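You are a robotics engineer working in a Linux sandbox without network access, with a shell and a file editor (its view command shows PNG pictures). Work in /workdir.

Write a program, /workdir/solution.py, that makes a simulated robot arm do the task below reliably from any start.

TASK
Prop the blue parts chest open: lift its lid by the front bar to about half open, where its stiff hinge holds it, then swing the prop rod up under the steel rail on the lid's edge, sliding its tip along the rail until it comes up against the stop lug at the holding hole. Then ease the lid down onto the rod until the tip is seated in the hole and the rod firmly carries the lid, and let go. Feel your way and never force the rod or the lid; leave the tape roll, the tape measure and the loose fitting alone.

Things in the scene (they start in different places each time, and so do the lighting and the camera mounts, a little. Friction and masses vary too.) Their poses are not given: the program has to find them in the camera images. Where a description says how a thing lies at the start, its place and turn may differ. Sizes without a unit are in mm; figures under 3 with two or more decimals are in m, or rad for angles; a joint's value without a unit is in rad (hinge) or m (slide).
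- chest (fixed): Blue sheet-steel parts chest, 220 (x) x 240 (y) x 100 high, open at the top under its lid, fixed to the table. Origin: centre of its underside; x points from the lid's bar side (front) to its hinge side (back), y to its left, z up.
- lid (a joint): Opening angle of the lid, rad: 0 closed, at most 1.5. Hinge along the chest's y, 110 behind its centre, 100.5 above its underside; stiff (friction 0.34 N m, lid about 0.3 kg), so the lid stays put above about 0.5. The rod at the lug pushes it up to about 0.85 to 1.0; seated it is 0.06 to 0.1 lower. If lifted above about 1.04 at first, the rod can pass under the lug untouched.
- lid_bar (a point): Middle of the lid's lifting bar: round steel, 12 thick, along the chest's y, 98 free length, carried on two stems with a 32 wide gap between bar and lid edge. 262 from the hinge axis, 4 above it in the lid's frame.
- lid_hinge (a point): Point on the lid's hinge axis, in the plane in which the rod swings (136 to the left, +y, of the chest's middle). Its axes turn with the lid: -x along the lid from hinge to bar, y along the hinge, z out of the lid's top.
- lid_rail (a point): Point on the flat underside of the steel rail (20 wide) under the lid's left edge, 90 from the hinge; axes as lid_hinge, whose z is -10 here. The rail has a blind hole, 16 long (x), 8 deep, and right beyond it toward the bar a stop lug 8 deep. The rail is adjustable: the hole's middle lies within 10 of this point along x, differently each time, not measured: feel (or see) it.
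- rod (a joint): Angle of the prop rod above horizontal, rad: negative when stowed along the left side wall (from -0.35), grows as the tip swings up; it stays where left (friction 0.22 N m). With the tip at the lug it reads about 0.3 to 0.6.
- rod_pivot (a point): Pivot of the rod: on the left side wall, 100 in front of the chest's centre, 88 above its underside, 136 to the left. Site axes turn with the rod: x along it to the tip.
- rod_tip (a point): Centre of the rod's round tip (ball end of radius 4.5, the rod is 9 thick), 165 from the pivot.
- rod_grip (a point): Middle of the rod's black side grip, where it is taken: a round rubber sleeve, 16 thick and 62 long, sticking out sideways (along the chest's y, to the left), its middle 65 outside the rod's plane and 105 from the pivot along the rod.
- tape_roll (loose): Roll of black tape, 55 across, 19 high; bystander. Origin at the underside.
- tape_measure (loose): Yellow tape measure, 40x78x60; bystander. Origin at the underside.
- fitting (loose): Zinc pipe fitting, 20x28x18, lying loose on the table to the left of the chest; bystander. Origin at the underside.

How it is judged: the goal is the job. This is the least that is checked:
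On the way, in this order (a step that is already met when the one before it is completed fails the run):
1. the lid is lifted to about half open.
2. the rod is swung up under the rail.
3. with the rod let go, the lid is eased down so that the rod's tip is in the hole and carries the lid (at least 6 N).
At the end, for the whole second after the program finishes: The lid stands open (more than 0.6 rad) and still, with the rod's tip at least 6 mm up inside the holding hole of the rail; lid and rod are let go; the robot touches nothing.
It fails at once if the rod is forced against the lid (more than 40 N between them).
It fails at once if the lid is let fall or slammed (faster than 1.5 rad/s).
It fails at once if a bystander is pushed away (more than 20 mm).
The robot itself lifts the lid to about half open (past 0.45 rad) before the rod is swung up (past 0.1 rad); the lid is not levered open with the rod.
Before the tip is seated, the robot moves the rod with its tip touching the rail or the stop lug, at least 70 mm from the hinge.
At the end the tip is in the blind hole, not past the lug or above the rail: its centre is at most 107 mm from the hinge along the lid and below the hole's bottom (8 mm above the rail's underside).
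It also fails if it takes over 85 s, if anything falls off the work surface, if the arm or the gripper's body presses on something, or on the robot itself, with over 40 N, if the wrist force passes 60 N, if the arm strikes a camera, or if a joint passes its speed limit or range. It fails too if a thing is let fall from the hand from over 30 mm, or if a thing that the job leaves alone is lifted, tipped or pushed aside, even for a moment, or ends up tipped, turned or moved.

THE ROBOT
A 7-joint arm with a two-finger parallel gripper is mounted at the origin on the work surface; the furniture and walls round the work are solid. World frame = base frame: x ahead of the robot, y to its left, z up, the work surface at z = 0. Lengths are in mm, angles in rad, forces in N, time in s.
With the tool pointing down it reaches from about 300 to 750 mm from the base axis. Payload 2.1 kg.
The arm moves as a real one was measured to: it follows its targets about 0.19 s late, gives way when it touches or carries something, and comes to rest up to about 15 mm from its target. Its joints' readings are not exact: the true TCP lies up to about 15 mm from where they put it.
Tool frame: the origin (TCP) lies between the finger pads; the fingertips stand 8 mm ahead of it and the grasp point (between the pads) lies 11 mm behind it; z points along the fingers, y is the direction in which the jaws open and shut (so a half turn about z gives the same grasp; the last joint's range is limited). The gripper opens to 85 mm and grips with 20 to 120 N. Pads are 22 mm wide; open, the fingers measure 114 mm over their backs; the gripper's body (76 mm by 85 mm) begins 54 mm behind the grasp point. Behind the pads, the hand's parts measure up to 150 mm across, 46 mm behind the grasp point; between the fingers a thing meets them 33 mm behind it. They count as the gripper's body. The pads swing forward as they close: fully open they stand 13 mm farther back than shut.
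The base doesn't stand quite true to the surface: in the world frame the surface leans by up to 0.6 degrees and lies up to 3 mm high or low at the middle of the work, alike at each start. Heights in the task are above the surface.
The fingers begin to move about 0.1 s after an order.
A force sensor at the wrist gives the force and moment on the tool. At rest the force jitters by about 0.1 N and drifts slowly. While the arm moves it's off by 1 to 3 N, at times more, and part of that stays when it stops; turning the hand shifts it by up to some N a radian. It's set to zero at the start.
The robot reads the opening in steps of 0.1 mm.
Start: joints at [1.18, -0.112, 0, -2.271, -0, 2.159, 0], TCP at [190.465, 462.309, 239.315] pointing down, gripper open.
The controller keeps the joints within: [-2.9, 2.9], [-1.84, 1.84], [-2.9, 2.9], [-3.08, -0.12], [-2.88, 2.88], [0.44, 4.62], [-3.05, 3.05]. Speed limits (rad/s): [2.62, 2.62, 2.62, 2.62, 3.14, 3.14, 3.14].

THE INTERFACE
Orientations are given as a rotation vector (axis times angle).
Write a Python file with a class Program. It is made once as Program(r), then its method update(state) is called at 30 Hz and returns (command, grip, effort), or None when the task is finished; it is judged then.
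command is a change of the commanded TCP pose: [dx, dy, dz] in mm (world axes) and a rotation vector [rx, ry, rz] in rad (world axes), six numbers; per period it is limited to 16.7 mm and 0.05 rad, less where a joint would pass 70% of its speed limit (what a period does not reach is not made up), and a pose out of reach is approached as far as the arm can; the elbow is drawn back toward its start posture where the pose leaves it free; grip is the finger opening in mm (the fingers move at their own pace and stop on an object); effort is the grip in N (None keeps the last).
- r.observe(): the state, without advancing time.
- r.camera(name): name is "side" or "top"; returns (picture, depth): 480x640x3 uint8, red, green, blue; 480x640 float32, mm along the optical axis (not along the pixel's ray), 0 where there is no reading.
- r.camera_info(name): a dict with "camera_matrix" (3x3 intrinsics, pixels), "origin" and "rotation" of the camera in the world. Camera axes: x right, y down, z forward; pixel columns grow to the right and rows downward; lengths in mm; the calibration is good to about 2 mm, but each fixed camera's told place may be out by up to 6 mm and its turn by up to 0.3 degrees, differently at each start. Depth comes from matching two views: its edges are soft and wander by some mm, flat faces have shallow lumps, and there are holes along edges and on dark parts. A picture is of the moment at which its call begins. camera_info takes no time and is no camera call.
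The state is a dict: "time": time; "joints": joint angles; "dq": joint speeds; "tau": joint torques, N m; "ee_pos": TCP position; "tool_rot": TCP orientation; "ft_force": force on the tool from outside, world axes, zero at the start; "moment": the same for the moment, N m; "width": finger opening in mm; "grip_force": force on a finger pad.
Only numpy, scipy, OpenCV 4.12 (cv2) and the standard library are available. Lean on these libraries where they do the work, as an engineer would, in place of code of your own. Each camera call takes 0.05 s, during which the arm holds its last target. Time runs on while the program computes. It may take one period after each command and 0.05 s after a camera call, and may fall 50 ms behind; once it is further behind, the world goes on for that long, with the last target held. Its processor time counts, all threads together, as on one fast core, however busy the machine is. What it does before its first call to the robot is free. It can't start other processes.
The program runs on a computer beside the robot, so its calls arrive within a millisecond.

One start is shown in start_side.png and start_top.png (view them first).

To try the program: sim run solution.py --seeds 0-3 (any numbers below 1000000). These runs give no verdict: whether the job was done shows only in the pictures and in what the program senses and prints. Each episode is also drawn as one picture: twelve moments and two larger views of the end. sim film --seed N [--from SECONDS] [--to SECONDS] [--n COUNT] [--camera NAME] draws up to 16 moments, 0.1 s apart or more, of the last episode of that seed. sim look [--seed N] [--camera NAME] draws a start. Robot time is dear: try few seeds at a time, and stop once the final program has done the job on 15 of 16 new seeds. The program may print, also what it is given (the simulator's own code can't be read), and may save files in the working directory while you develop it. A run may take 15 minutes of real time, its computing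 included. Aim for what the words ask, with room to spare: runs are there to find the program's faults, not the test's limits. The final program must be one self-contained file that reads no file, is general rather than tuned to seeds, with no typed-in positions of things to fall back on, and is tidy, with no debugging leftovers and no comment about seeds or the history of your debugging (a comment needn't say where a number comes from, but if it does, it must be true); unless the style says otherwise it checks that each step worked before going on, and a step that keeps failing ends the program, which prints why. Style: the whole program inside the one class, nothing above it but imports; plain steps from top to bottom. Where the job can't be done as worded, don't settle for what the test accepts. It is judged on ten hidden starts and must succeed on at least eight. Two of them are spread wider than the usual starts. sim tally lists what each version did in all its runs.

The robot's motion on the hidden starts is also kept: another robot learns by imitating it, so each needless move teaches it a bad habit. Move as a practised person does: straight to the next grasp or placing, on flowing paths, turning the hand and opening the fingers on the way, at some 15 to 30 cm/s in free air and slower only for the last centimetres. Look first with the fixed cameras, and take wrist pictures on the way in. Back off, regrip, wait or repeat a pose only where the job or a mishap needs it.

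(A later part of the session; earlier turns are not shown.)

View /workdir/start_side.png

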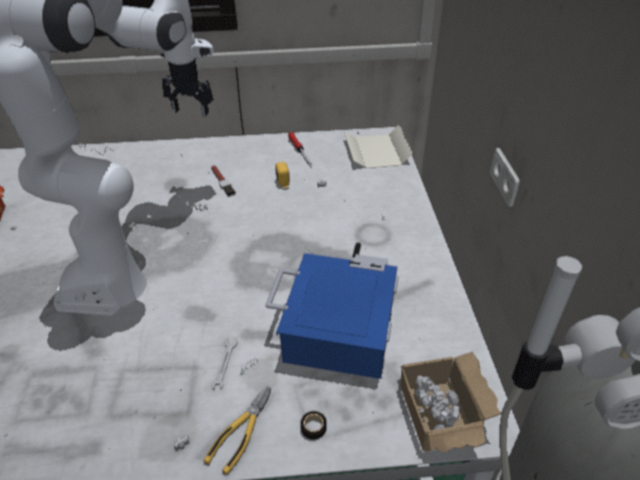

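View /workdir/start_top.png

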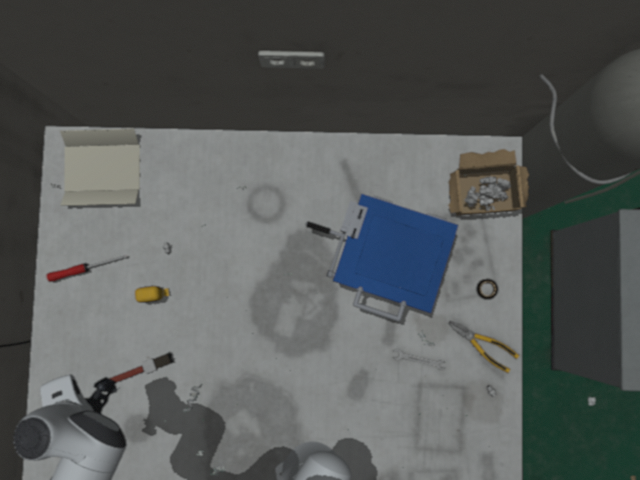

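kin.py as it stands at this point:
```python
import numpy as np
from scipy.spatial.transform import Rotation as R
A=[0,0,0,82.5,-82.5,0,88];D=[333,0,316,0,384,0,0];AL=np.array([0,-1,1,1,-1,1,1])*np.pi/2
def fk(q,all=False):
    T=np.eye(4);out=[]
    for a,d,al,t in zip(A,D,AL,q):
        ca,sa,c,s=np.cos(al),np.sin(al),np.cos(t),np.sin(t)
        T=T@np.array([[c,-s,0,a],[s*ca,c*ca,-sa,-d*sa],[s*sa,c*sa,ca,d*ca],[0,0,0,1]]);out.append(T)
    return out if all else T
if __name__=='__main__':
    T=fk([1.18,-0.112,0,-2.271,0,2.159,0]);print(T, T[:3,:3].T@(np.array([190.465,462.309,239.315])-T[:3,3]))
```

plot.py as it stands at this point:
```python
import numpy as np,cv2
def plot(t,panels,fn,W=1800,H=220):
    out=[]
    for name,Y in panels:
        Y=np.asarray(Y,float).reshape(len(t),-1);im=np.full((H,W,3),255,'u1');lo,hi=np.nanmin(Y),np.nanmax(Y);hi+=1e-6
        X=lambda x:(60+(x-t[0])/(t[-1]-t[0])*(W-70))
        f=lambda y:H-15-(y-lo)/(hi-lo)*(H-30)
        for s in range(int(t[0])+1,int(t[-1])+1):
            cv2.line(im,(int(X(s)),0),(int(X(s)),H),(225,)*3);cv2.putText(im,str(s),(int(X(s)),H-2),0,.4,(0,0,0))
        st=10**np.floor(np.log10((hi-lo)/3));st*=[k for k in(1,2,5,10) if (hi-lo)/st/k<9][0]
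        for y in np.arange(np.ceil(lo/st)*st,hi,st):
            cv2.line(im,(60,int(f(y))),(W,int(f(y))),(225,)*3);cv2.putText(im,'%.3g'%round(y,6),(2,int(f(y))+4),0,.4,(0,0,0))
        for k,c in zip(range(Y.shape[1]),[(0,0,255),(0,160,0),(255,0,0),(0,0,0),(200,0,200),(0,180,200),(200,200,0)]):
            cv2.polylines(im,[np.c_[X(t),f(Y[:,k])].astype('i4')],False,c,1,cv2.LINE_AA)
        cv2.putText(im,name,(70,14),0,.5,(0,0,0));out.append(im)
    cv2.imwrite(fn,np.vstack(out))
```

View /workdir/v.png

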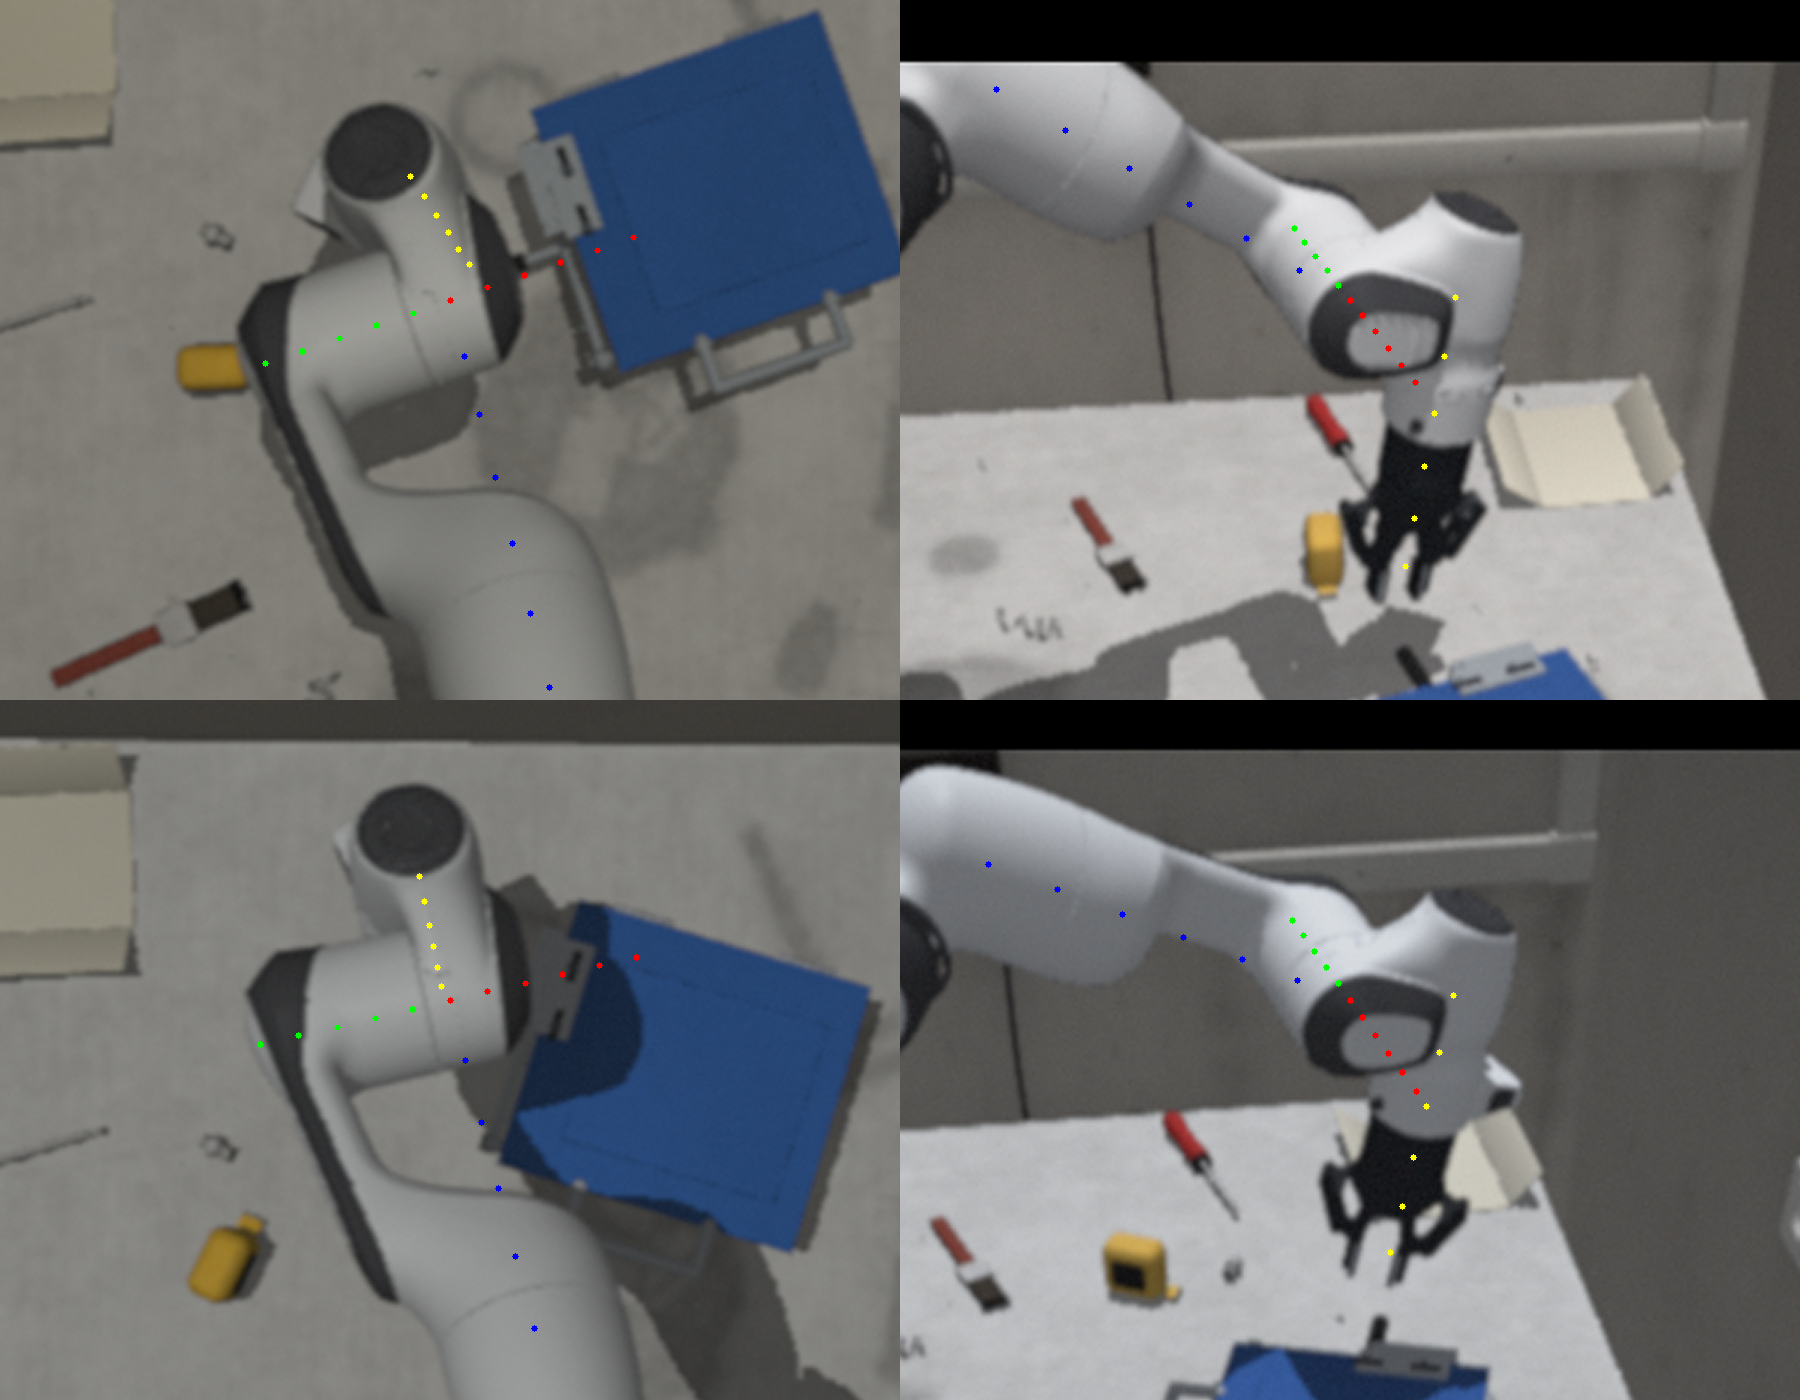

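```bash
cd /workdir; cat > clr.py <<'E'
from kin import *
from itertools import product
from scipy.optimize import least_squares
DN=R.from_matrix([[0,1,0],[1,0,0],[0,0,-1]])
def ik(G,Q):
    def f(x):
        q=np.insert(x,2,0);T=fk(q);return np.r_[T[:3,3]+T[:3,2]*261.5-G,300*(R.from_matrix(T[:3,:3])*Q.inv()).as_rotvec()]
    r=least_squares(f,[0,.2,-2,0,2.2,-1.5],bounds=([-2.9,-1.8,-3.08,-2.88,.44,-3.05],[2.9,1.8,-.5,2.88,4.6,3.05]));return np.insert(r.x,2,0),np.abs(r.fun).max()
def lidpts(a):
    p=[(s,y,z) for s in range(0,225,14) for y in(60,124) for z in(0,)]+[(224,y,0) for y in range(-124,125,20)]+[(262,y,10) for y in range(-60,61,20)]+[(s,146,z) for s in range(20,126,15) for z in(-10,5)]
    p=np.array(p,float);return np.c_[110-p[:,0]*np.cos(a)+p[:,2]*np.sin(a),p[:,1],100.5+p[:,0]*np.sin(a)+p[:,2]*np.cos(a)]
def clear(q,P):
    T=fk(q,True);S=[(4,(0,0,z),60) for z in(-300,-260,-220)]+[(4,(0,0,0),60),(5,(44,0,0),58),(5,(88,20,0),50)]+[(6,(0,0,z),46) for z in(20,50,80)]+[(6,(0,y,z),38) for z in(120,150,175) for y in(0,)]+[(6,(0,y,z),20) for z in(185,215) for y in(-55,55)]
    return min(np.linalg.norm(P-(T[k]@np.r_[c,1])[:3],axis=1).min()-r for k,c,r in S)
for name,b,a,opts in(('rod0',-.33,.8,[(0,0),(0,.15),(.1,.15),(.15,.2),(-.1,.15)]),('rod1',.55,.95,[(.3,.15),(.5,.15),(.65,.15)]),('bar0',None,0,[(0,0),(.1,0),(.2,0)]),('bar1',None,.95,[(0,0),(-.2,0),(-.35,0)])):
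  for t,ro in opts:
    out=[]
    for x,y,yaw in product((550,630),(-260,-100,60),(-.52,0,.52)):
        Y=R.from_euler('z',yaw);W=lambda p:Y.apply(p)+[x,y,0]
        G=[-100+105*np.cos(b),203,88+105*np.sin(b)] if b else [110-262*np.cos(a),0,104+262*np.sin(a)]
        q,e=ik(W(G),Y*R.from_euler('y',-t)*R.from_euler('x',-ro)*DN);out.append([e,clear(q,W(lidpts(a))),q[3],q[6]])
    o=np.array(out);print(name,t,ro,'ikerr',o[:,0].max().round(1),'clear',np.sort(o[:,1])[:4].round(),'q4',o[:,2].min().round(2),o[:,2].max().round(2),'q7',o[:,3].min().round(2),o[:,3].max().round(2))
E
python3 clr.py
```

```text
rod0 0 0 ikerr 0.0 clear [-3. -2.  6.  6.] q4 -2.55 -1.14 q7 -2.28 -0.7
rod0 0 0.15 ikerr 0.0 clear [18. 20. 25. 28.] q4 -2.61 -0.8 q7 -1.96 -0.61
rod0 0.1 0.15 ikerr 0.0 clear [15. 19. 24. 27.] q4 -2.67 -1.01 q7 -2.05 -0.51
rod0 0.15 0.2 ikerr 0.0 clear [24. 28. 31. 36.] q4 -2.7 -0.98 q7 -1.91 -0.44
rod0 -0.1 0.15 ikerr 4.2 clear [21. 25. 31. 32.] q4 -2.54 -0.5 q7 -1.92 -0.69
rod1 0.3 0.15 ikerr 0.0 clear [44. 44. 44. 44.] q4 -2.83 -1.29 q7 -2.59 -0.32
rod1 0.5 0.15 ikerr 16.2 clear [47. 47. 47. 47.] q4 -2.81 -1.44 q7 -3.05 -0.05
rod1 0.65 0.15 ikerr 43.6 clear [50. 50. 50. 50.] q4 -3.0 -1.52 q7 -3.05 0.23
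bar0 0 0 ikerr 0.0 clear [33. 33. 33. 33.] q4 -2.72 -2.03 q7 -2.77 -0.74
bar0 0.1 0 ikerr 0.0 clear [37. 37. 37. 37.] q4 -2.8 -2.07 q7 -2.93 -0.57
bar0 0.2 0 ikerr 5.4 clear [41. 41. 41. 41.] q4 -2.87 -2.1 q7 -3.05 -0.36
bar1 0 0 ikerr 0.0 clear [44. 44. 44. 44.] q4 -2.12 -1.54 q7 -2.59 -0.89
bar1 -0.2 0 ikerr 0.0 clear [44. 44. 44. 44.] q4 -1.92 -1.31 q7 -2.48 -0.98
bar1 -0.35 0 ikerr 0.0 clear [44. 44. 44. 44.] q4 -1.79 -0.98 q7 -2.42 -1.01
```

```bash
cd /workdir; cat > solution.py <<'E'
from collections import deque
from itertools import product

import cv2
import numpy as np
from scipy.interpolate import BSpline
from scipy.optimize import least_squares
from scipy.spatial.transform import Rotation


class Program:
    """Props the chest open: lift the lid, swing the rod to its lug, seat the lid on it.

    Units are mm, rad, N and s. Places are in the chest's frame (x toward the hinge,
    y left, z up), and the hand's place is that of its grasp point. Every step that
    moves is a generator that yields one command per period.
    """

    DT = 1 / 30
    LAG = 0.19                              # the arm follows its targets this late
    GRASP_DEPTH = 11.0                      # grasp point behind the TCP

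    HINGE = np.array([110.0, 0.0, 100.5])
    BAR_ARM = np.array([-262.0, 0.0, 4.0])  # hinge to bar, lid shut
    PIVOT = np.array([-100.0, 201.0, 88.0])  # on the rod's axis, abreast of its grip
    GRIP_ARM = np.array([105.0, 0.0, 0.0])  # pivot to grip, rod level
    ROD_LENGTH = 165.0
    TIP_BELOW_LID = 14.5                    # centre of the tip when it is on the rail
    BAR_THICKNESS, GRIP_THICKNESS = 12.0, 16.0

    HALF_OPEN = 0.8
    LUG_ANGLES = (0.36, 0.70)               # rod angles at which a stop can be the lug
    LUG_FORCE, SEAT_FORCE = 16.0, 6.5       # at the hand; the rod gets under 20 from either
    BUMP_FORCE = 9.0
    NARROW, WIDE = 30.0, 42.0               # narrow puts a finger midway between bar and lid
    ROD_ROLL = 0.2                          # tips the wrist away from the raised lid
    TRIES = 3

    def __init__(self, r):
        self.r = r
        self.forces = deque(maxlen=3)
        self.steps = self.job()

    def update(self, state):
        self.state = state
        self.forces.append(state["ft_force"])
        try:
            return next(self.steps, None)
        except RuntimeError as why:
            print("Stopped:", why)
            return None

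    # ------------------------------------------------------------------ the job

    def job(self):
        self.find_chest()
        self.rod_angle = self.find_rod()
        self.start_control()

        yield from self.take_shut_lid()
        yield from self.lift_lid()
        for attempt in range(self.TRIES):
            yield from self.take_rod()
            yield from self.swing_rod(self.LUG_FORCE + 4 * attempt)
            yield from self.take_raised_lid()
            seated = yield from self.seat_lid()
            if seated:
                yield from self.withdraw()
                print("Done: the lid rests on the rod at %.2f rad." % self.lid_angle)
                return
        yield from self.withdraw()
        raise RuntimeError("the rod's tip does not go into the holding hole")

    def take_shut_lid(self):
        """Come down on the bar with one finger in the gap behind it."""
        bar, up = self.bar_at(0), np.array([0, 0, 1.0])
        for attempt in range(self.TRIES):
            self.opening, self.hand_seen = self.NARROW, False
            way = [bar + 170 * up, bar + 30 * up, bar] if attempt == 0 else [bar + 60 * up, bar]
            arrived = yield from self.travel(way, self.attitude(0), on_the_way=self.sight_hand)
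            if arrived and (yield from self.close_on(self.BAR_THICKNESS, 20)):
                self.shift_chest(self.hand() - bar)
                self.lid_angle = 0.0
                return
            yield from self.withdraw(self.NARROW, 100)
        raise RuntimeError("could not grasp the bar of the shut lid")

    def lift_lid(self):
        """Carry the bar round the hinge to half open and let go."""
        start, goal = self.lid_angle, self.HALF_OPEN + 0.02
        for share in self.ease(np.linspace(0, 1, 64)):
            angle = start + share * (goal - start)
            if abs((yield from self.follow(self.bar_at, angle, self.aim))) > 20:
                raise RuntimeError("the lid resists being lifted")
        for _ in range(6):
            yield from self.follow(self.bar_at, goal, self.aim)
        self.lid_angle = self.felt_lid_angle()
        if not self.holds(self.BAR_THICKNESS) or abs(self.lid_angle - self.HALF_OPEN) > 0.12:
            raise RuntimeError("the lid did not come up to half open")
        yield from self.let_go(self.NARROW)

    def take_rod(self):
        """Go over the lid's left edge and down beside it to the rod's grip."""
        aim = self.rod_attitude(self.rod_angle)
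        grip, back = self.grip_at(self.rod_angle), aim.apply([0, 0, -1])
        top = self.hand() + [0, 0, 65]
        way = [top, [top[0] + 20, grip[1] + 25, top[2]], grip + 110 * back, grip]
        yield from self.take(way, aim, self.GRIP_THICKNESS, 30, "the rod's grip")

    def swing_rod(self, stop_force):
        """Swing the rod up, slide its tip along the rail until it stops, and let go."""
        angle, speed = self.rod_angle, 0.0
        offset = self.hand() - self.grip_at(angle)
        arc = lambda a: self.grip_at(a) + offset
        self.anchor(arc(angle))
        recent = deque(maxlen=7)
        while True:
            arm = self.hand() - offset - self.PIVOT
            self.rod_angle = np.arctan2(arm[2], arm[0])
            recent.append(self.rod_angle)
            gap = self.lid_angle - self.lid_angle_on_rod(self.rod_angle)
            speed = min(speed + 2.5 * self.DT, np.clip(1.6 * gap - 0.2, 0.22, 0.9))
            angle += speed * self.DT
            push = yield from self.follow(arc, angle, self.rod_attitude(self.rod_angle))
            stalled = recent[-1] - recent[0] < 0.012
            if push > stop_force and stalled or push > 30:
                break
            if self.rod_angle > self.LUG_ANGLES[1] or not self.holds(self.GRIP_THICKNESS):
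                raise RuntimeError("the rod slipped or met no lug")
        yield from self.unload(arc, angle, 1)
        yield from self.let_go(self.WIDE)
        if self.rod_angle < self.LUG_ANGLES[0]:
            raise RuntimeError("the rod is blocked short of the lug")
        self.lid_angle = max(self.lid_angle, self.lid_angle_on_rod(self.rod_angle))

    def take_raised_lid(self):
        """Go back up beside the lid and come down on its bar."""
        bar, here = self.bar_at(self.lid_angle), self.hand()
        top = bar + [0, 0, 70]
        way = [here + self.aim.apply([0, 0, -70]), [top[0] - 10, here[1] + 25, top[2]], top, bar]
        yield from self.take(way, self.attitude(0), self.BAR_THICKNESS, 20, "the raised lid's bar")

    def seat_lid(self):
        """Ease the lid down until the rod carries it and let go. True if it sank into the hole."""
        on_rail = self.lid_angle_on_rod(self.rod_angle)
        angle = self.felt_lid_angle()
        offset = self.hand() - self.bar_at(angle)
        arc = lambda a: self.bar_at(a) + offset
        self.anchor(arc(angle))
        press = 0.0
        while press < self.SEAT_FORCE:
            angle -= np.interp(press, [2, self.SEAT_FORCE], [0.11, 0.03]) * self.DT
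            press = -(yield from self.follow(arc, angle, self.aim))
            if angle < on_rail - 0.3:
                yield from self.let_go(self.WIDE)
                raise RuntimeError("the rod does not carry the lid")
        for _ in range(8):
            yield from self.follow(arc, angle, self.aim)
        self.lid_angle = self.felt_lid_angle()
        yield from self.unload(arc, angle, -1)
        yield from self.let_go(self.WIDE)
        return 0.04 < on_rail - self.lid_angle < 0.16

    # ------------------------------------------------------------------ geometry

    def bar_at(self, angle):
        return self.HINGE + Rotation.from_euler("y", angle).apply(self.BAR_ARM)

    def grip_at(self, angle):
        return self.PIVOT + Rotation.from_euler("y", -angle).apply(self.GRIP_ARM)

    def lid_angle_on_rod(self, rod_angle):
        """The lid's angle when the flat of its rail lies on the rod's tip."""
        x, _, z = self.PIVOT - self.HINGE + self.ROD_LENGTH * np.array(
            [np.cos(rod_angle), 0, np.sin(rod_angle)])
        return np.arctan2(z, -x) + np.arcsin(self.TIP_BELOW_LID / np.hypot(x, z))

    def felt_lid_angle(self):
        """The raised lid's angle from where the jaws, which centre the bar in x, hold it."""
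        reach = (self.HINGE[0] - self.hand()[0]) / np.linalg.norm(self.BAR_ARM)
        return np.arccos(np.clip(reach, -1, 1)) - np.arctan2(self.BAR_ARM[2], -self.BAR_ARM[0])

    @staticmethod
    def attitude(lean, roll=0.0):
        """Hand down with the jaws along x; fingers leaning toward +x and rolled toward -y."""
        down = Rotation.from_matrix([[0, 1, 0], [1, 0, 0], [0, 0, -1]])
        return Rotation.from_euler("xy", [-roll, -lean]) * down

    def rod_attitude(self, rod_angle):
        """The hand turns with the rod as far as the wrist comfortably can."""
        return self.attitude(np.interp(rod_angle, [-0.35, 0.6], [0.03, 0.38]), self.ROD_ROLL)

    @staticmethod
    def ease(share):
        share = np.clip(share, 0, 1)
        return share * share * (3 - 2 * share)

    @staticmethod
    def box(xs, ys, zs):
        return np.array(list(product(xs, ys, zs)), float)

    # ------------------------------------------------------------------ seeing

    def find_chest(self):
        """Fit the shut chest's outline in both pictures."""
        self.cameras = {name: self.r.camera_info(name) for name in ("top", "side")}
        self.pictures = {name: self.r.camera(name)[0] for name in self.cameras}
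        outlines = {name: self.blue_outline(picture) for name, picture in self.pictures.items()}

        top = self.cameras["top"]
        rays = self.rays("top", outlines["top"])
        lid = top["origin"] + rays * (self.HINGE[2] - top["origin"][2]) / rays[:, 2:]
        corners = cv2.boxPoints(cv2.minAreaRect(lid[:, :2].astype(np.float32)))
        centre = corners.mean(axis=0)
        depth_side = min(corners[1] - corners[0], corners[2] - corners[1], key=np.linalg.norm)
        depth_side = depth_side * np.sign(depth_side @ centre)    # the bar faces the robot
        guess = [*centre, np.arctan2(depth_side[1], depth_side[0])]

        self.seen = {name: self.fit_chest(name, outlines[name], guess) for name in outlines}
        if np.any(np.abs(self.seen["top"] - self.seen["side"]) > [40, 40, 0.1]):
            raise RuntimeError("the cameras disagree about where the chest is")
        x, y, yaw = (self.seen["top"] + self.seen["side"]) / 2
        self.origin, self.heading = np.array([x, y, 0.0]), Rotation.from_euler("z", yaw)

    @staticmethod
    def blue_outline(picture):
        red, green, blue = cv2.split(picture.astype(np.float32))
        mask = ((blue - red > 0.2 * (blue + red) + 6) & (blue > green)).astype(np.uint8)
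        mask = cv2.morphologyEx(mask, cv2.MORPH_OPEN, np.ones((3, 3), np.uint8))
        contours = cv2.findContours(mask, cv2.RETR_EXTERNAL, cv2.CHAIN_APPROX_NONE)[0]
        if not any(cv2.contourArea(contour) > 3000 for contour in contours):
            raise RuntimeError("no blue chest in sight")
        return max(contours, key=cv2.contourArea)[:, 0].astype(float)

    def fit_chest(self, camera, outline, guess):
        """The chest's (x, y, yaw) whose silhouette runs along the outline."""
        corners = np.vstack([self.box((-114, 110), (-124, 124), (100.5, 103)),
                             self.box((-110, 110), (-120, 120), (0,))])

        def misfit(values):
            pixels = self.project(camera, self.placed(values[:3], corners))
            hull = pixels[cv2.convexHull(pixels.astype(np.float32), returnPoints=False)[:, 0]]
            edges = np.roll(hull, -1, axis=0) - hull
            normals = edges[:, ::-1] * [1, -1] / np.linalg.norm(edges, axis=1)[:, None]
            return (outline @ normals.T - (hull * normals).sum(axis=1)).max(axis=1) - values[3]

        fit = least_squares(misfit, [*guess, 0], loss="cauchy", x_scale=[1, 1, 0.01, 0.5])
        if np.mean(np.abs(fit.fun) < 2) < 0.5:
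            raise RuntimeError("the blue thing in the %s picture is not the shut chest" % camera)
        return fit.x[:3]

    def find_rod(self):
        """The stowed rod's angle, from the end of its black grip in the side picture."""
        brightness = self.pictures["side"].max(axis=2).astype(np.float32)

        def shade(angle, beyond):
            point = self.grip_at(angle) + [0, 31, 0] + beyond
            pixel = self.project("side", self.placed(self.seen["side"], point))
            return cv2.getRectSubPix(brightness, (1, 1), tuple(pixel))[0, 0]

        angles = np.arange(-0.35, -0.05, 0.01)
        contrast = [shade(a, [0, 0, 12]) - shade(a, [0, 0, 2]) for a in angles]
        if max(contrast) < 15:
            raise RuntimeError("the rod's grip is not in sight")
        return angles[np.argmax(contrast)]

    def sight_hand(self):
        """Once near the bar, see the hand and put the chest where it lies from the hand.

        This takes out the errors of both the camera's mount and the joints' readings,
        which together are wider than the gap behind the bar.
        """
        bar = self.bar_at(0)
        distance = np.linalg.norm(self.hand() - bar)
        if self.hand_seen or distance > 160:
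            return
        if distance < 70:
            raise RuntimeError("the hand cannot be made out in the side picture")
        shift = self.hand_shift()
        if shift is None:
            return
        # The side camera leaves the distance along its ray open: the bar's known height
        # and the top camera settle that.
        side = self.placed(self.seen["side"], bar)
        ray = side - self.cameras["side"]["origin"]
        weights = np.array([1 / 7, 1 / 7, 1 / 5]) ** 2
        miss = self.placed(self.seen["top"], bar) - (side - shift)
        along = (weights * ray) @ miss / ((weights * ray) @ ray)
        self.shift_chest(self.to_chest(side - shift + along * ray) - bar)
        self.hand_seen = True

    def hand_shift(self):
        """How far the side camera sees the hand from where the joints put it, or None."""
        state = self.r.observe()
        picture = self.r.camera("side")[0]
        tcp, turn = state["ee_pos"], Rotation.from_rotvec(state["tool_rot"])
        parts = [self.project("side", tcp + turn.apply(part)) for part in self.hand_parts()]
        wrist_row = self.project("side", tcp + turn.apply([0, 0, -110]))[1]
        low = np.array([np.vstack(parts)[:, 0].min() - 4, wrist_row]).astype(int)
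        high = (np.vstack(parts).max(axis=0) + 5).astype(int)
        zoom, search = 3, 14
        if np.any(low < search) or np.any(high + search > picture.shape[1::-1]):
            return None

        model = np.zeros((high - low)[::-1] * zoom, np.float32)
        for part in parts:
            hull = cv2.convexHull(np.round((part - low + 0.5) * zoom - 0.5).astype(np.int32))
            cv2.fillConvexPoly(model, hull, 1.0)
        model = cv2.GaussianBlur(model, (0, 0), 0.8 * zoom)
        patch = picture[low[1] - search:high[1] + search, low[0] - search:high[0] + search]
        brightness = patch.max(axis=2) / np.percentile(patch.max(axis=2), 90)
        darkness = np.clip((0.55 - brightness) / 0.3, 0, 1).astype(np.float32)
        darkness = cv2.resize(darkness, None, fx=zoom, fy=zoom)
        _, score, _, best = cv2.minMaxLoc(cv2.matchTemplate(darkness, model, cv2.TM_CCOEFF_NORMED))
        if score < 0.7:
            return None

        middle = tcp + turn.apply([0, 0, -60])
        pixel = self.project("side", middle)
        told, seen = self.rays("side", np.array([pixel, pixel + np.array(best) / zoom - search]))
        return (seen - told) * np.linalg.norm(middle - self.cameras["side"]["origin"])

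    def hand_parts(self):
        """The gripper at its narrow opening, as convex point sets in the tool frame."""
        turns = np.linspace(0, 2 * np.pi, 12, endpoint=False)
        ring = np.c_[np.cos(turns), np.sin(turns)]

        def link(start, end, half_width):
            section = np.vstack([start + 5 * ring, end + 5 * ring])
            return np.array([[x, y, z] for x in (-half_width, half_width) for y, z in section])

        finger = [self.box((-11, 11), (17, 26), (-30, 6)),
                  link((22, -34), (40, -43), 13), link((40, -43), (59, -85), 13),
                  link((59, -85), (30, -94), 10), link((14, -94), (23, -37), 18)]
        body = np.array([[x, y, z] for x, y in 38 * ring for z in (-165, -100)])
        body = np.vstack([body, self.box((-28, 28), (-20, 20), (-82,))])
        return [body] + finger + [part * [1, -1, 1] for part in finger]

    def project(self, camera, points):
        info = self.cameras[camera]
        local = Rotation.from_rotvec(info["rotation"]).inv().apply(points - info["origin"])
        pixels = local @ info["camera_matrix"].T
        return pixels[..., :2] / pixels[..., 2:]

    def rays(self, camera, pixels):
        info = self.cameras[camera]
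        local = np.c_[pixels, np.ones(len(pixels))] @ np.linalg.inv(info["camera_matrix"]).T
        rays = Rotation.from_rotvec(info["rotation"]).apply(local)
        return rays / np.linalg.norm(rays, axis=1)[:, None]

    @staticmethod
    def placed(pose, points):
        """Chest points in the world, for a chest standing at pose = (x, y, yaw)."""
        return Rotation.from_euler("z", pose[2]).apply(points) + [pose[0], pose[1], 0]

    # ------------------------------------------------------------------ feeling

    def to_chest(self, point):
        return self.heading.inv().apply(point - self.origin)

    def hand(self):
        turn = Rotation.from_rotvec(self.state["tool_rot"])
        return self.to_chest(self.state["ee_pos"] - turn.apply([0, 0, self.GRASP_DEPTH]))

    def force(self):
        return self.heading.inv().apply(np.mean(self.forces, axis=0) - self.force_zero)

    def holds(self, thickness):
        return abs(self.state["width"] - thickness) < 4

    # ------------------------------------------------------------------ moving

    def start_control(self):
        self.sent_tcp = self.state["ee_pos"].copy()
        self.sent_turn = Rotation.from_rotvec(self.state["tool_rot"])
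        self.place, self.aim = self.hand(), self.heading.inv() * self.sent_turn
        self.trim = np.zeros(3)         # added to the place, against friction and loads
        self.slack = np.zeros(3)        # part of a chest correction not yet steered to
        self.force_zero = np.zeros(3)
        self.opening, self.effort = self.NARROW, 20

    def shift_chest(self, shift):
        """Correct the chest's place without a jump in the arm's target."""
        self.origin = self.origin + self.heading.apply(shift)
        self.slack = self.slack - shift

    def anchor(self, place):
        """Go on from this place without a jump in the arm's target."""
        self.trim = self.trim + self.slack + self.place - place
        self.place, self.slack = place, np.zeros(3)

    def command(self, place, aim):
        self.place, self.aim = place, aim
        turn = self.heading * aim
        tcp = (self.origin + self.heading.apply(place + self.trim + self.slack)
               + turn.apply([0, 0, self.GRASP_DEPTH]))
        move, twist = tcp - self.sent_tcp, (turn * self.sent_turn.inv()).as_rotvec()
        move *= 16 / max(16, np.linalg.norm(move))
        twist *= 0.045 / max(0.045, np.linalg.norm(twist))
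        self.sent_tcp = self.sent_tcp + move
        self.sent_turn = Rotation.from_rotvec(twist) * self.sent_turn
        return np.r_[move, twist], self.opening, self.effort

    def travel(self, way, aim, on_the_way=None, grasping=True):
        """Sweep through free air along a curve guided by the points of the way.

        The hand turns on the way and slows for a grasp. False if it bumps into something.
        """
        self.anchor(self.hand())
        guides = np.vstack([self.place, *way])
        degree = min(2, len(way))
        knots = np.r_[[0] * degree, np.linspace(0, 1, len(guides) - degree + 1), [1] * degree]
        points = BSpline(knots, guides, degree)(np.linspace(0, 1, 200))
        run = np.r_[0, np.cumsum(np.linalg.norm(np.diff(points, axis=0), axis=1))]
        length = run[-1]
        bend = np.linalg.norm(np.gradient(np.gradient(points, run, axis=0), run, axis=0), axis=1)
        limit = np.minimum(290, np.sqrt(900 / (bend + 1e-6)))
        limit = np.minimum(limit, 22 + (2.4 if grasping else 5) * (length - run))
        for i in range(len(run) - 2, -1, -1):
            limit[i] = min(limit[i], np.sqrt(limit[i + 1] ** 2 + 2 * 700 * (run[i + 1] - run[i])))

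        first_aim = self.aim
        twist = (aim * first_aim.inv()).as_rotvec()
        fingers = aim.apply([0, 0, 1])
        trail = deque([self.place] * round(self.LAG / self.DT), maxlen=round(self.LAG / self.DT))
        done = speed = 0.0
        for _ in range(round((length / 100 + 5) / self.DT)):
            if on_the_way:
                on_the_way()
            self.slack = 0.8 * self.slack
            miss = trail[0] - self.hand()
            self.trim = self.trim + 3.0 * self.DT * np.clip(miss - np.clip(miss, -0.3, 0.3), -8, 8)
            if done == length and np.linalg.norm(points[-1] - self.hand()) < (3 if grasping else 10):
                return True
            if np.linalg.norm(self.force()) > self.BUMP_FORCE:
                break
            allowed = np.interp(done, run, limit)
            if grasping and length - done < 45:
                aside = np.linalg.norm(miss - (miss @ fingers) * fingers)
                allowed *= np.interp(aside, [3, 7], [1, 0.2])
            speed = min(speed + 800 * self.DT, allowed)
            done = min(done + speed * self.DT, length)
            place = np.array([np.interp(done, run, column) for column in points.T])
            trail.append(place)
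            turned = self.ease((done / length - 0.05) / 0.75)
            yield self.command(place, Rotation.from_rotvec(turned * twist) * first_aim)
        return False

    def follow(self, arc, angle, aim):
        """One period along an arc, giving way to side forces. Returns the push along it."""
        tangent = arc(angle + 0.01) - arc(angle - 0.01)
        tangent /= np.linalg.norm(tangent)
        force = self.force()
        self.trim = self.trim + 1.5 * self.DT * (force - (force @ tangent) * tangent)
        yield self.command(arc(angle), aim)
        return -self.force() @ tangent

    def unload(self, arc, angle, direction):
        """Take off most of a push, so that nothing springs when the fingers open."""
        radius = np.linalg.norm(arc(angle + 0.01) - arc(angle)) / 0.01
        for _ in range(45):
            push = direction * (yield from self.follow(arc, angle, self.aim))
            if push < 3:
                return
            angle -= direction * min(5 * push, 50) * self.DT / radius

    def take(self, way, aim, thickness, effort, name):
        """Travel to a round handle and grasp it, backing off for another go on a miss."""
        for attempt in range(self.TRIES):
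            leaving = self.hand()
            if attempt:
                way = way[-1:]

            def open_when_clear():
                if np.linalg.norm(self.hand() - leaving) > 50:
                    self.opening = self.WIDE

            arrived = yield from self.travel(way, aim, on_the_way=open_when_clear)
            if arrived and (yield from self.close_on(thickness, effort)):
                return
            if np.linalg.norm(self.hand() - way[-1]) > 60:
                raise RuntimeError("something is in the way to " + name)
            yield from self.withdraw(self.WIDE)
        raise RuntimeError("could not grasp " + name)

    def close_on(self, thickness, effort):
        """Shut the fingers, centring the hand as they meet. True if they hold the thing."""
        self.force_zero = np.mean(self.forces, axis=0)
        self.opening, self.effort = 0, effort
        jaws = self.aim.apply([0, 1, 0])
        widths = deque(maxlen=3)
        for _ in range(45):
            self.trim = self.trim + 1.5 * self.DT * (self.force() @ jaws) * jaws
            yield self.command(self.place, self.aim)
            widths.append(self.state["width"])
            if widths[-1] < thickness + 4 and widths[0] - widths[-1] < 0.4:
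                break
        return self.holds(thickness)

    def let_go(self, opening):
        self.opening = opening
        for _ in range(45):
            if self.state["width"] > opening - 5:
                return
            yield self.command(self.place, self.aim)
        raise RuntimeError("the fingers do not open")

    def withdraw(self, opening=WIDE, distance=70):
        yield from self.let_go(opening)
        away = self.hand() + self.aim.apply([0, 0, -distance])
        yield from self.travel([away], self.aim, grasping=False)
E
python3 - <<'E'
import re
s=open('/workdir/solution.py').read()
s=s.replace("""                self.shift_chest(self.hand() - bar)
""","""                self.shift_chest(self.hand() - bar)
                self.anchor(bar)
""")
open('/workdir/solution.py','w').write(s)
E
cat > hook.py <<'E'


import pickle, time, inspect
Base = Program
class Program(Base):
    def __init__(s, r):
        s.log=[]; s.pics=[]; s.phase=None; s.ev=[]
        Base.__init__(s, r)
    def hand_shift(s):
        o=Base.hand_shift(s); print('hand shift',None if o is None else o.round(1),'at',s.hand().round()); return o
    def shift_chest(s,d):
        print('chest shift',d.round(1)); Base.shift_chest(s,d)
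    def update(s, st):
        t0=time.process_time(); out=Base.update(s, st); t0=time.process_time()-t0
        g=s.steps; names=[]
        while g is not None and g.gi_frame is not None:
            names.append(g.gi_code.co_name); g=g.gi_yieldfrom
        ph='/'.join(n for n in names[1:] if n!='follow')
        if hasattr(s,'trim'):
            if s.phase is None: print('chest',s.seen['top'].round(2),s.seen['side'].round(2),'rod %.2f'%s.rod_angle)
            if ph!=s.phase:
                print('%5.2f %-32s hand %s F %s w %.1f lid %.3f rod %.3f'%(st['time'],ph,s.hand().round(1),s.force().round(1),st['width'],getattr(s,'lid_angle',0),s.rod_angle)); s.phase=ph
                if ph in('swing_rod/let_go','seat_lid/let_go','') and SNAP: s.pics.append({n:s.r.camera(n) for n in('top','side')})
            s.log.append(dict(st,hand=s.hand(),F=s.force(),place=s.place,trim=s.trim,ph=ph,rod=s.rod_angle,cpu=t0))
        if out is None:
            fn='/workdir/logs/%d_%d.pkl'%(s.seen['top'][0],s.seen['top'][1]); print(fn)
            pickle.dump(dict(log=s.log,pics=s.pics,seen=s.seen,cams=s.cameras,start=s.pictures),open(fn,'wb'))
        return out
SNAP=True
E
mkdir -p logs; cat solution.py hook.py > dev.py; sim run dev.py --seeds 0-1
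```

```text
seed 0: ran (22.52 s)
  peaks (forces smoothed over 0.04 s; joint_speed as a share of its limit): {'wrist_N': 19.09, 'joint_speed': 0.31}
  printed:
    chest [ 5.8039e+02 -3.5200e+00 -2.9000e-01] [ 5.7245e+02 -7.2000e-01 -3.0000e-01] rod -0.29
     0.00 take_shut_lid/travel             hand [-504.1  332.3  248.3] F [0. 0. 0.] w 85.3 lid 0.000 rod -0.290
    hand shift [-6.7  0.8  1.9] at [-207.   35.  245.]
    chest shift [ 3.1 -0.7 -0. ]
     3.52 take_shut_lid/close_on           hand [-1.531e+02 -1.000e-01  1.068e+02] F [0. 0. 0.] w 30.0 lid 0.000 rod -0.290
    chest shift [ 4.5 -0.2 -1.4]
     3.85 lift_lid                         hand [-152.    -0.   104.5] F [ 2.8 -0.8  1.2] w 11.2 lid 0.000 rod -0.290
     6.18 lift_lid/let_go                  hand [-76.  -2. 288.] F [-3.4  0.3 -0. ] w 11.2 lid 0.766 rod -0.290
     6.42 take_rod/take/travel             hand [-73.1  -2.6 290. ] F [-0.  -0.3  0. ] w 29.0 lid 0.766 rod -0.290
     9.32 take_rod/take/close_on           hand [ -0.2 200.   59.7] F [0. 0. 0.] w 42.0 lid 0.766 rod -0.290
     9.68 swing_rod                        hand [  2.9 199.6  55.3] F [-1.9 -0.3  1.6] w 15.1 lid 0.766 rod -0.290
    12.28 swing_rod/unload                 hand [ -6.  201.5 135.2] F [ 12.    1.9 -12.4] w 15.0 lid 0.766 rod 0.497
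    13.12 swing_rod/let_go                 hand [ -5.7 201.4 134.6] F [ 3.7  1.4 -0.9] w 15.0 lid 0.766 rod 0.497
    13.48 take_raised_lid/take/travel      hand [ -5.9 201.1 133.6] F [-0.6  0.4  0.2] w 38.3 lid 0.952 rod 0.497
    16.82 take_raised_lid/take/close_on    hand [-36.1   0.4 316.3] F [0. 0. 0.] w 42.0 lid 0.952 rod 0.497
    17.22 seat_lid                         hand [-38.9   2.2 314.3] F [-0.5 -0.1 -0.1] w 11.2 lid 0.952 rod 0.497
    19.35 seat_lid/unload                  hand [-61.5   2.8 296.4] F [4.9 0.3 4.7] w 11.2 lid 0.842 rod 0.497
    20.02 seat_lid/let_go                  hand [-60.8   2.8 297. ] F [ 4.   1.5 -0.1] w 11.2 lid 0.842 rod 0.497
    20.42 withdraw/travel                  hand [-61.1   2.4 297.1] F [ 0.1 -0.1  0.3] w 39.4 lid 0.842 rod 0.497
    Done: the lid rests on the rod at 0.84 rad.
    21.12                                  hand [-59.1   2.8 362.4] F [ 0.2 -0.2  1. ] w 42.0 lid 0.842 rod 0.497
    /workdir/logs/580_-3.pkl
seed 1: ran (23.35 s)
  peaks (forces smoothed over 0.04 s; joint_speed as a share of its limit): {'wrist_N': 28.49, 'joint_speed': 0.41}
  printed:
    chest [ 6.0193e+02 -3.2440e+01  3.2000e-01] [ 6.0926e+02 -4.3830e+01  3.0000e-01] rod -0.35
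     0.00 take_shut_lid/travel             hand [-243.2  602.9  248.3] F [0. 0. 0.] w 85.3 lid 0.000 rod -0.350
    hand shift [-2.3 -0.8 -1. ] at [-170.   70.  246.]
    chest shift [ 5.2 -2.1 -2.6]
     4.82 take_shut_lid/close_on           hand [-153.1    0.9  102.1] F [0. 0. 0.] w 30.0 lid 0.000 rod -0.350
    chest shift [-2.   0.4 -2.9]
     5.15 lift_lid                         hand [-152.    -0.   104.5] F [-3.5  0.3  2.7] w 11.3 lid 0.000 rod -0.350
     7.48 lift_lid/let_go                  hand [-73.3  -0.7 292.2] F [-3.1  0.4 -0.6] w 11.2 lid 0.781 rod -0.350
     7.72 take_rod/take/travel             hand [-70.8  -1.1 294.6] F [-0.3 -0.6  0.2] w 29.0 lid 0.781 rod -0.350
    10.62 take_rod/take/close_on           hand [  0.5 201.2  54.2] F [0. 0. 0.] w 42.0 lid 0.781 rod -0.350
    10.98 swing_rod                        hand [  1.9 200.4  50.2] F [-3.1  0.3  1.9] w 15.1 lid 0.781 rod -0.350
    13.52 swing_rod/unload                 hand [ -2.5 202.1 133.5] F [ 13.3  -0.1 -13.6] w 15.0 lid 0.781 rod 0.466
    14.32 swing_rod/let_go                 hand [ -2.2 202.2 132.9] F [ 3.   0.9 -0.7] w 15.0 lid 0.781 rod 0.466
    14.68 take_raised_lid/take/travel      hand [ -2.4 200.5 132.2] F [-0.3  0.3  0.6] w 38.3 lid 0.943 rod 0.466
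    17.45 take_raised_lid/take/close_on    hand [-38.1  -0.7 316.5] F [0. 0. 0.] w 42.0 lid 0.943 rod 0.466
    17.85 seat_lid                         hand [-42.   -2.1 314.4] F [-0.6  0.   1.1] w 11.3 lid 0.943 rod 0.466
    20.18 seat_lid/unload                  hand [-66.2  -2.  294.5] F [ 4.6 -0.3  5.1] w 11.3 lid 0.818 rod 0.466
    20.85 seat_lid/let_go                  hand [-65.4  -2.  295.2] F [ 4.  -2.2 -0.2] w 11.3 lid 0.818 rod 0.466
    21.25 withdraw/travel                  hand [-66.2  -1.5 295.2] F [ 0.3 -0.3  0. ] w 39.5 lid 0.818 rod 0.466
    Done: the lid rests on the rod at 0.82 rad.
    21.95                                  hand [-64.6  -2.  360.5] F [-0.4 -0.1  1.1] w 42.0 lid 0.818 rod 0.466
    /workdir/logs/601_-32.pkl
seed 0 drawn, picture: /workdir/pics/film_12_0.png
seed 1 drawn, picture: /workdir/pics/film_12_1.png
2 run
```

```bash
cd /workdir; cat > pl.py <<'E'
import pickle,sys,numpy as np
from plot import plot
d=pickle.load(open(sys.argv[1],'rb'));log=d['log']
if len(sys.argv)>2: log=[l for l in log if float(sys.argv[2])<l['time']<float(sys.argv[3])]
g=lambda k:np.array([l[k] for l in log]);t=g('time')
pl=g('place');dl=np.array([np.interp(t-.19,t,pl[:,k]) for k in range(3)]).T
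sp=np.linalg.norm(np.gradient(g('ee_pos'),t,axis=0),axis=1)
plot(t,[('speed',sp),('err',g('hand')-dl),('trim',g('trim')),('F',g('F')),('rod',g('rod')),('width',g('width'))],'plot.png')
print('cpu',np.sort(g('cpu'))[-4:],np.median(g('cpu')))
E
python3 pl.py logs/601_-32.pkl
```

View /workdir/plot.png

View /workdir/pics/film_12_1.png

```text
cpu [0.00231202 0.00258981 0.02367732 0.17990294] 0.0
```

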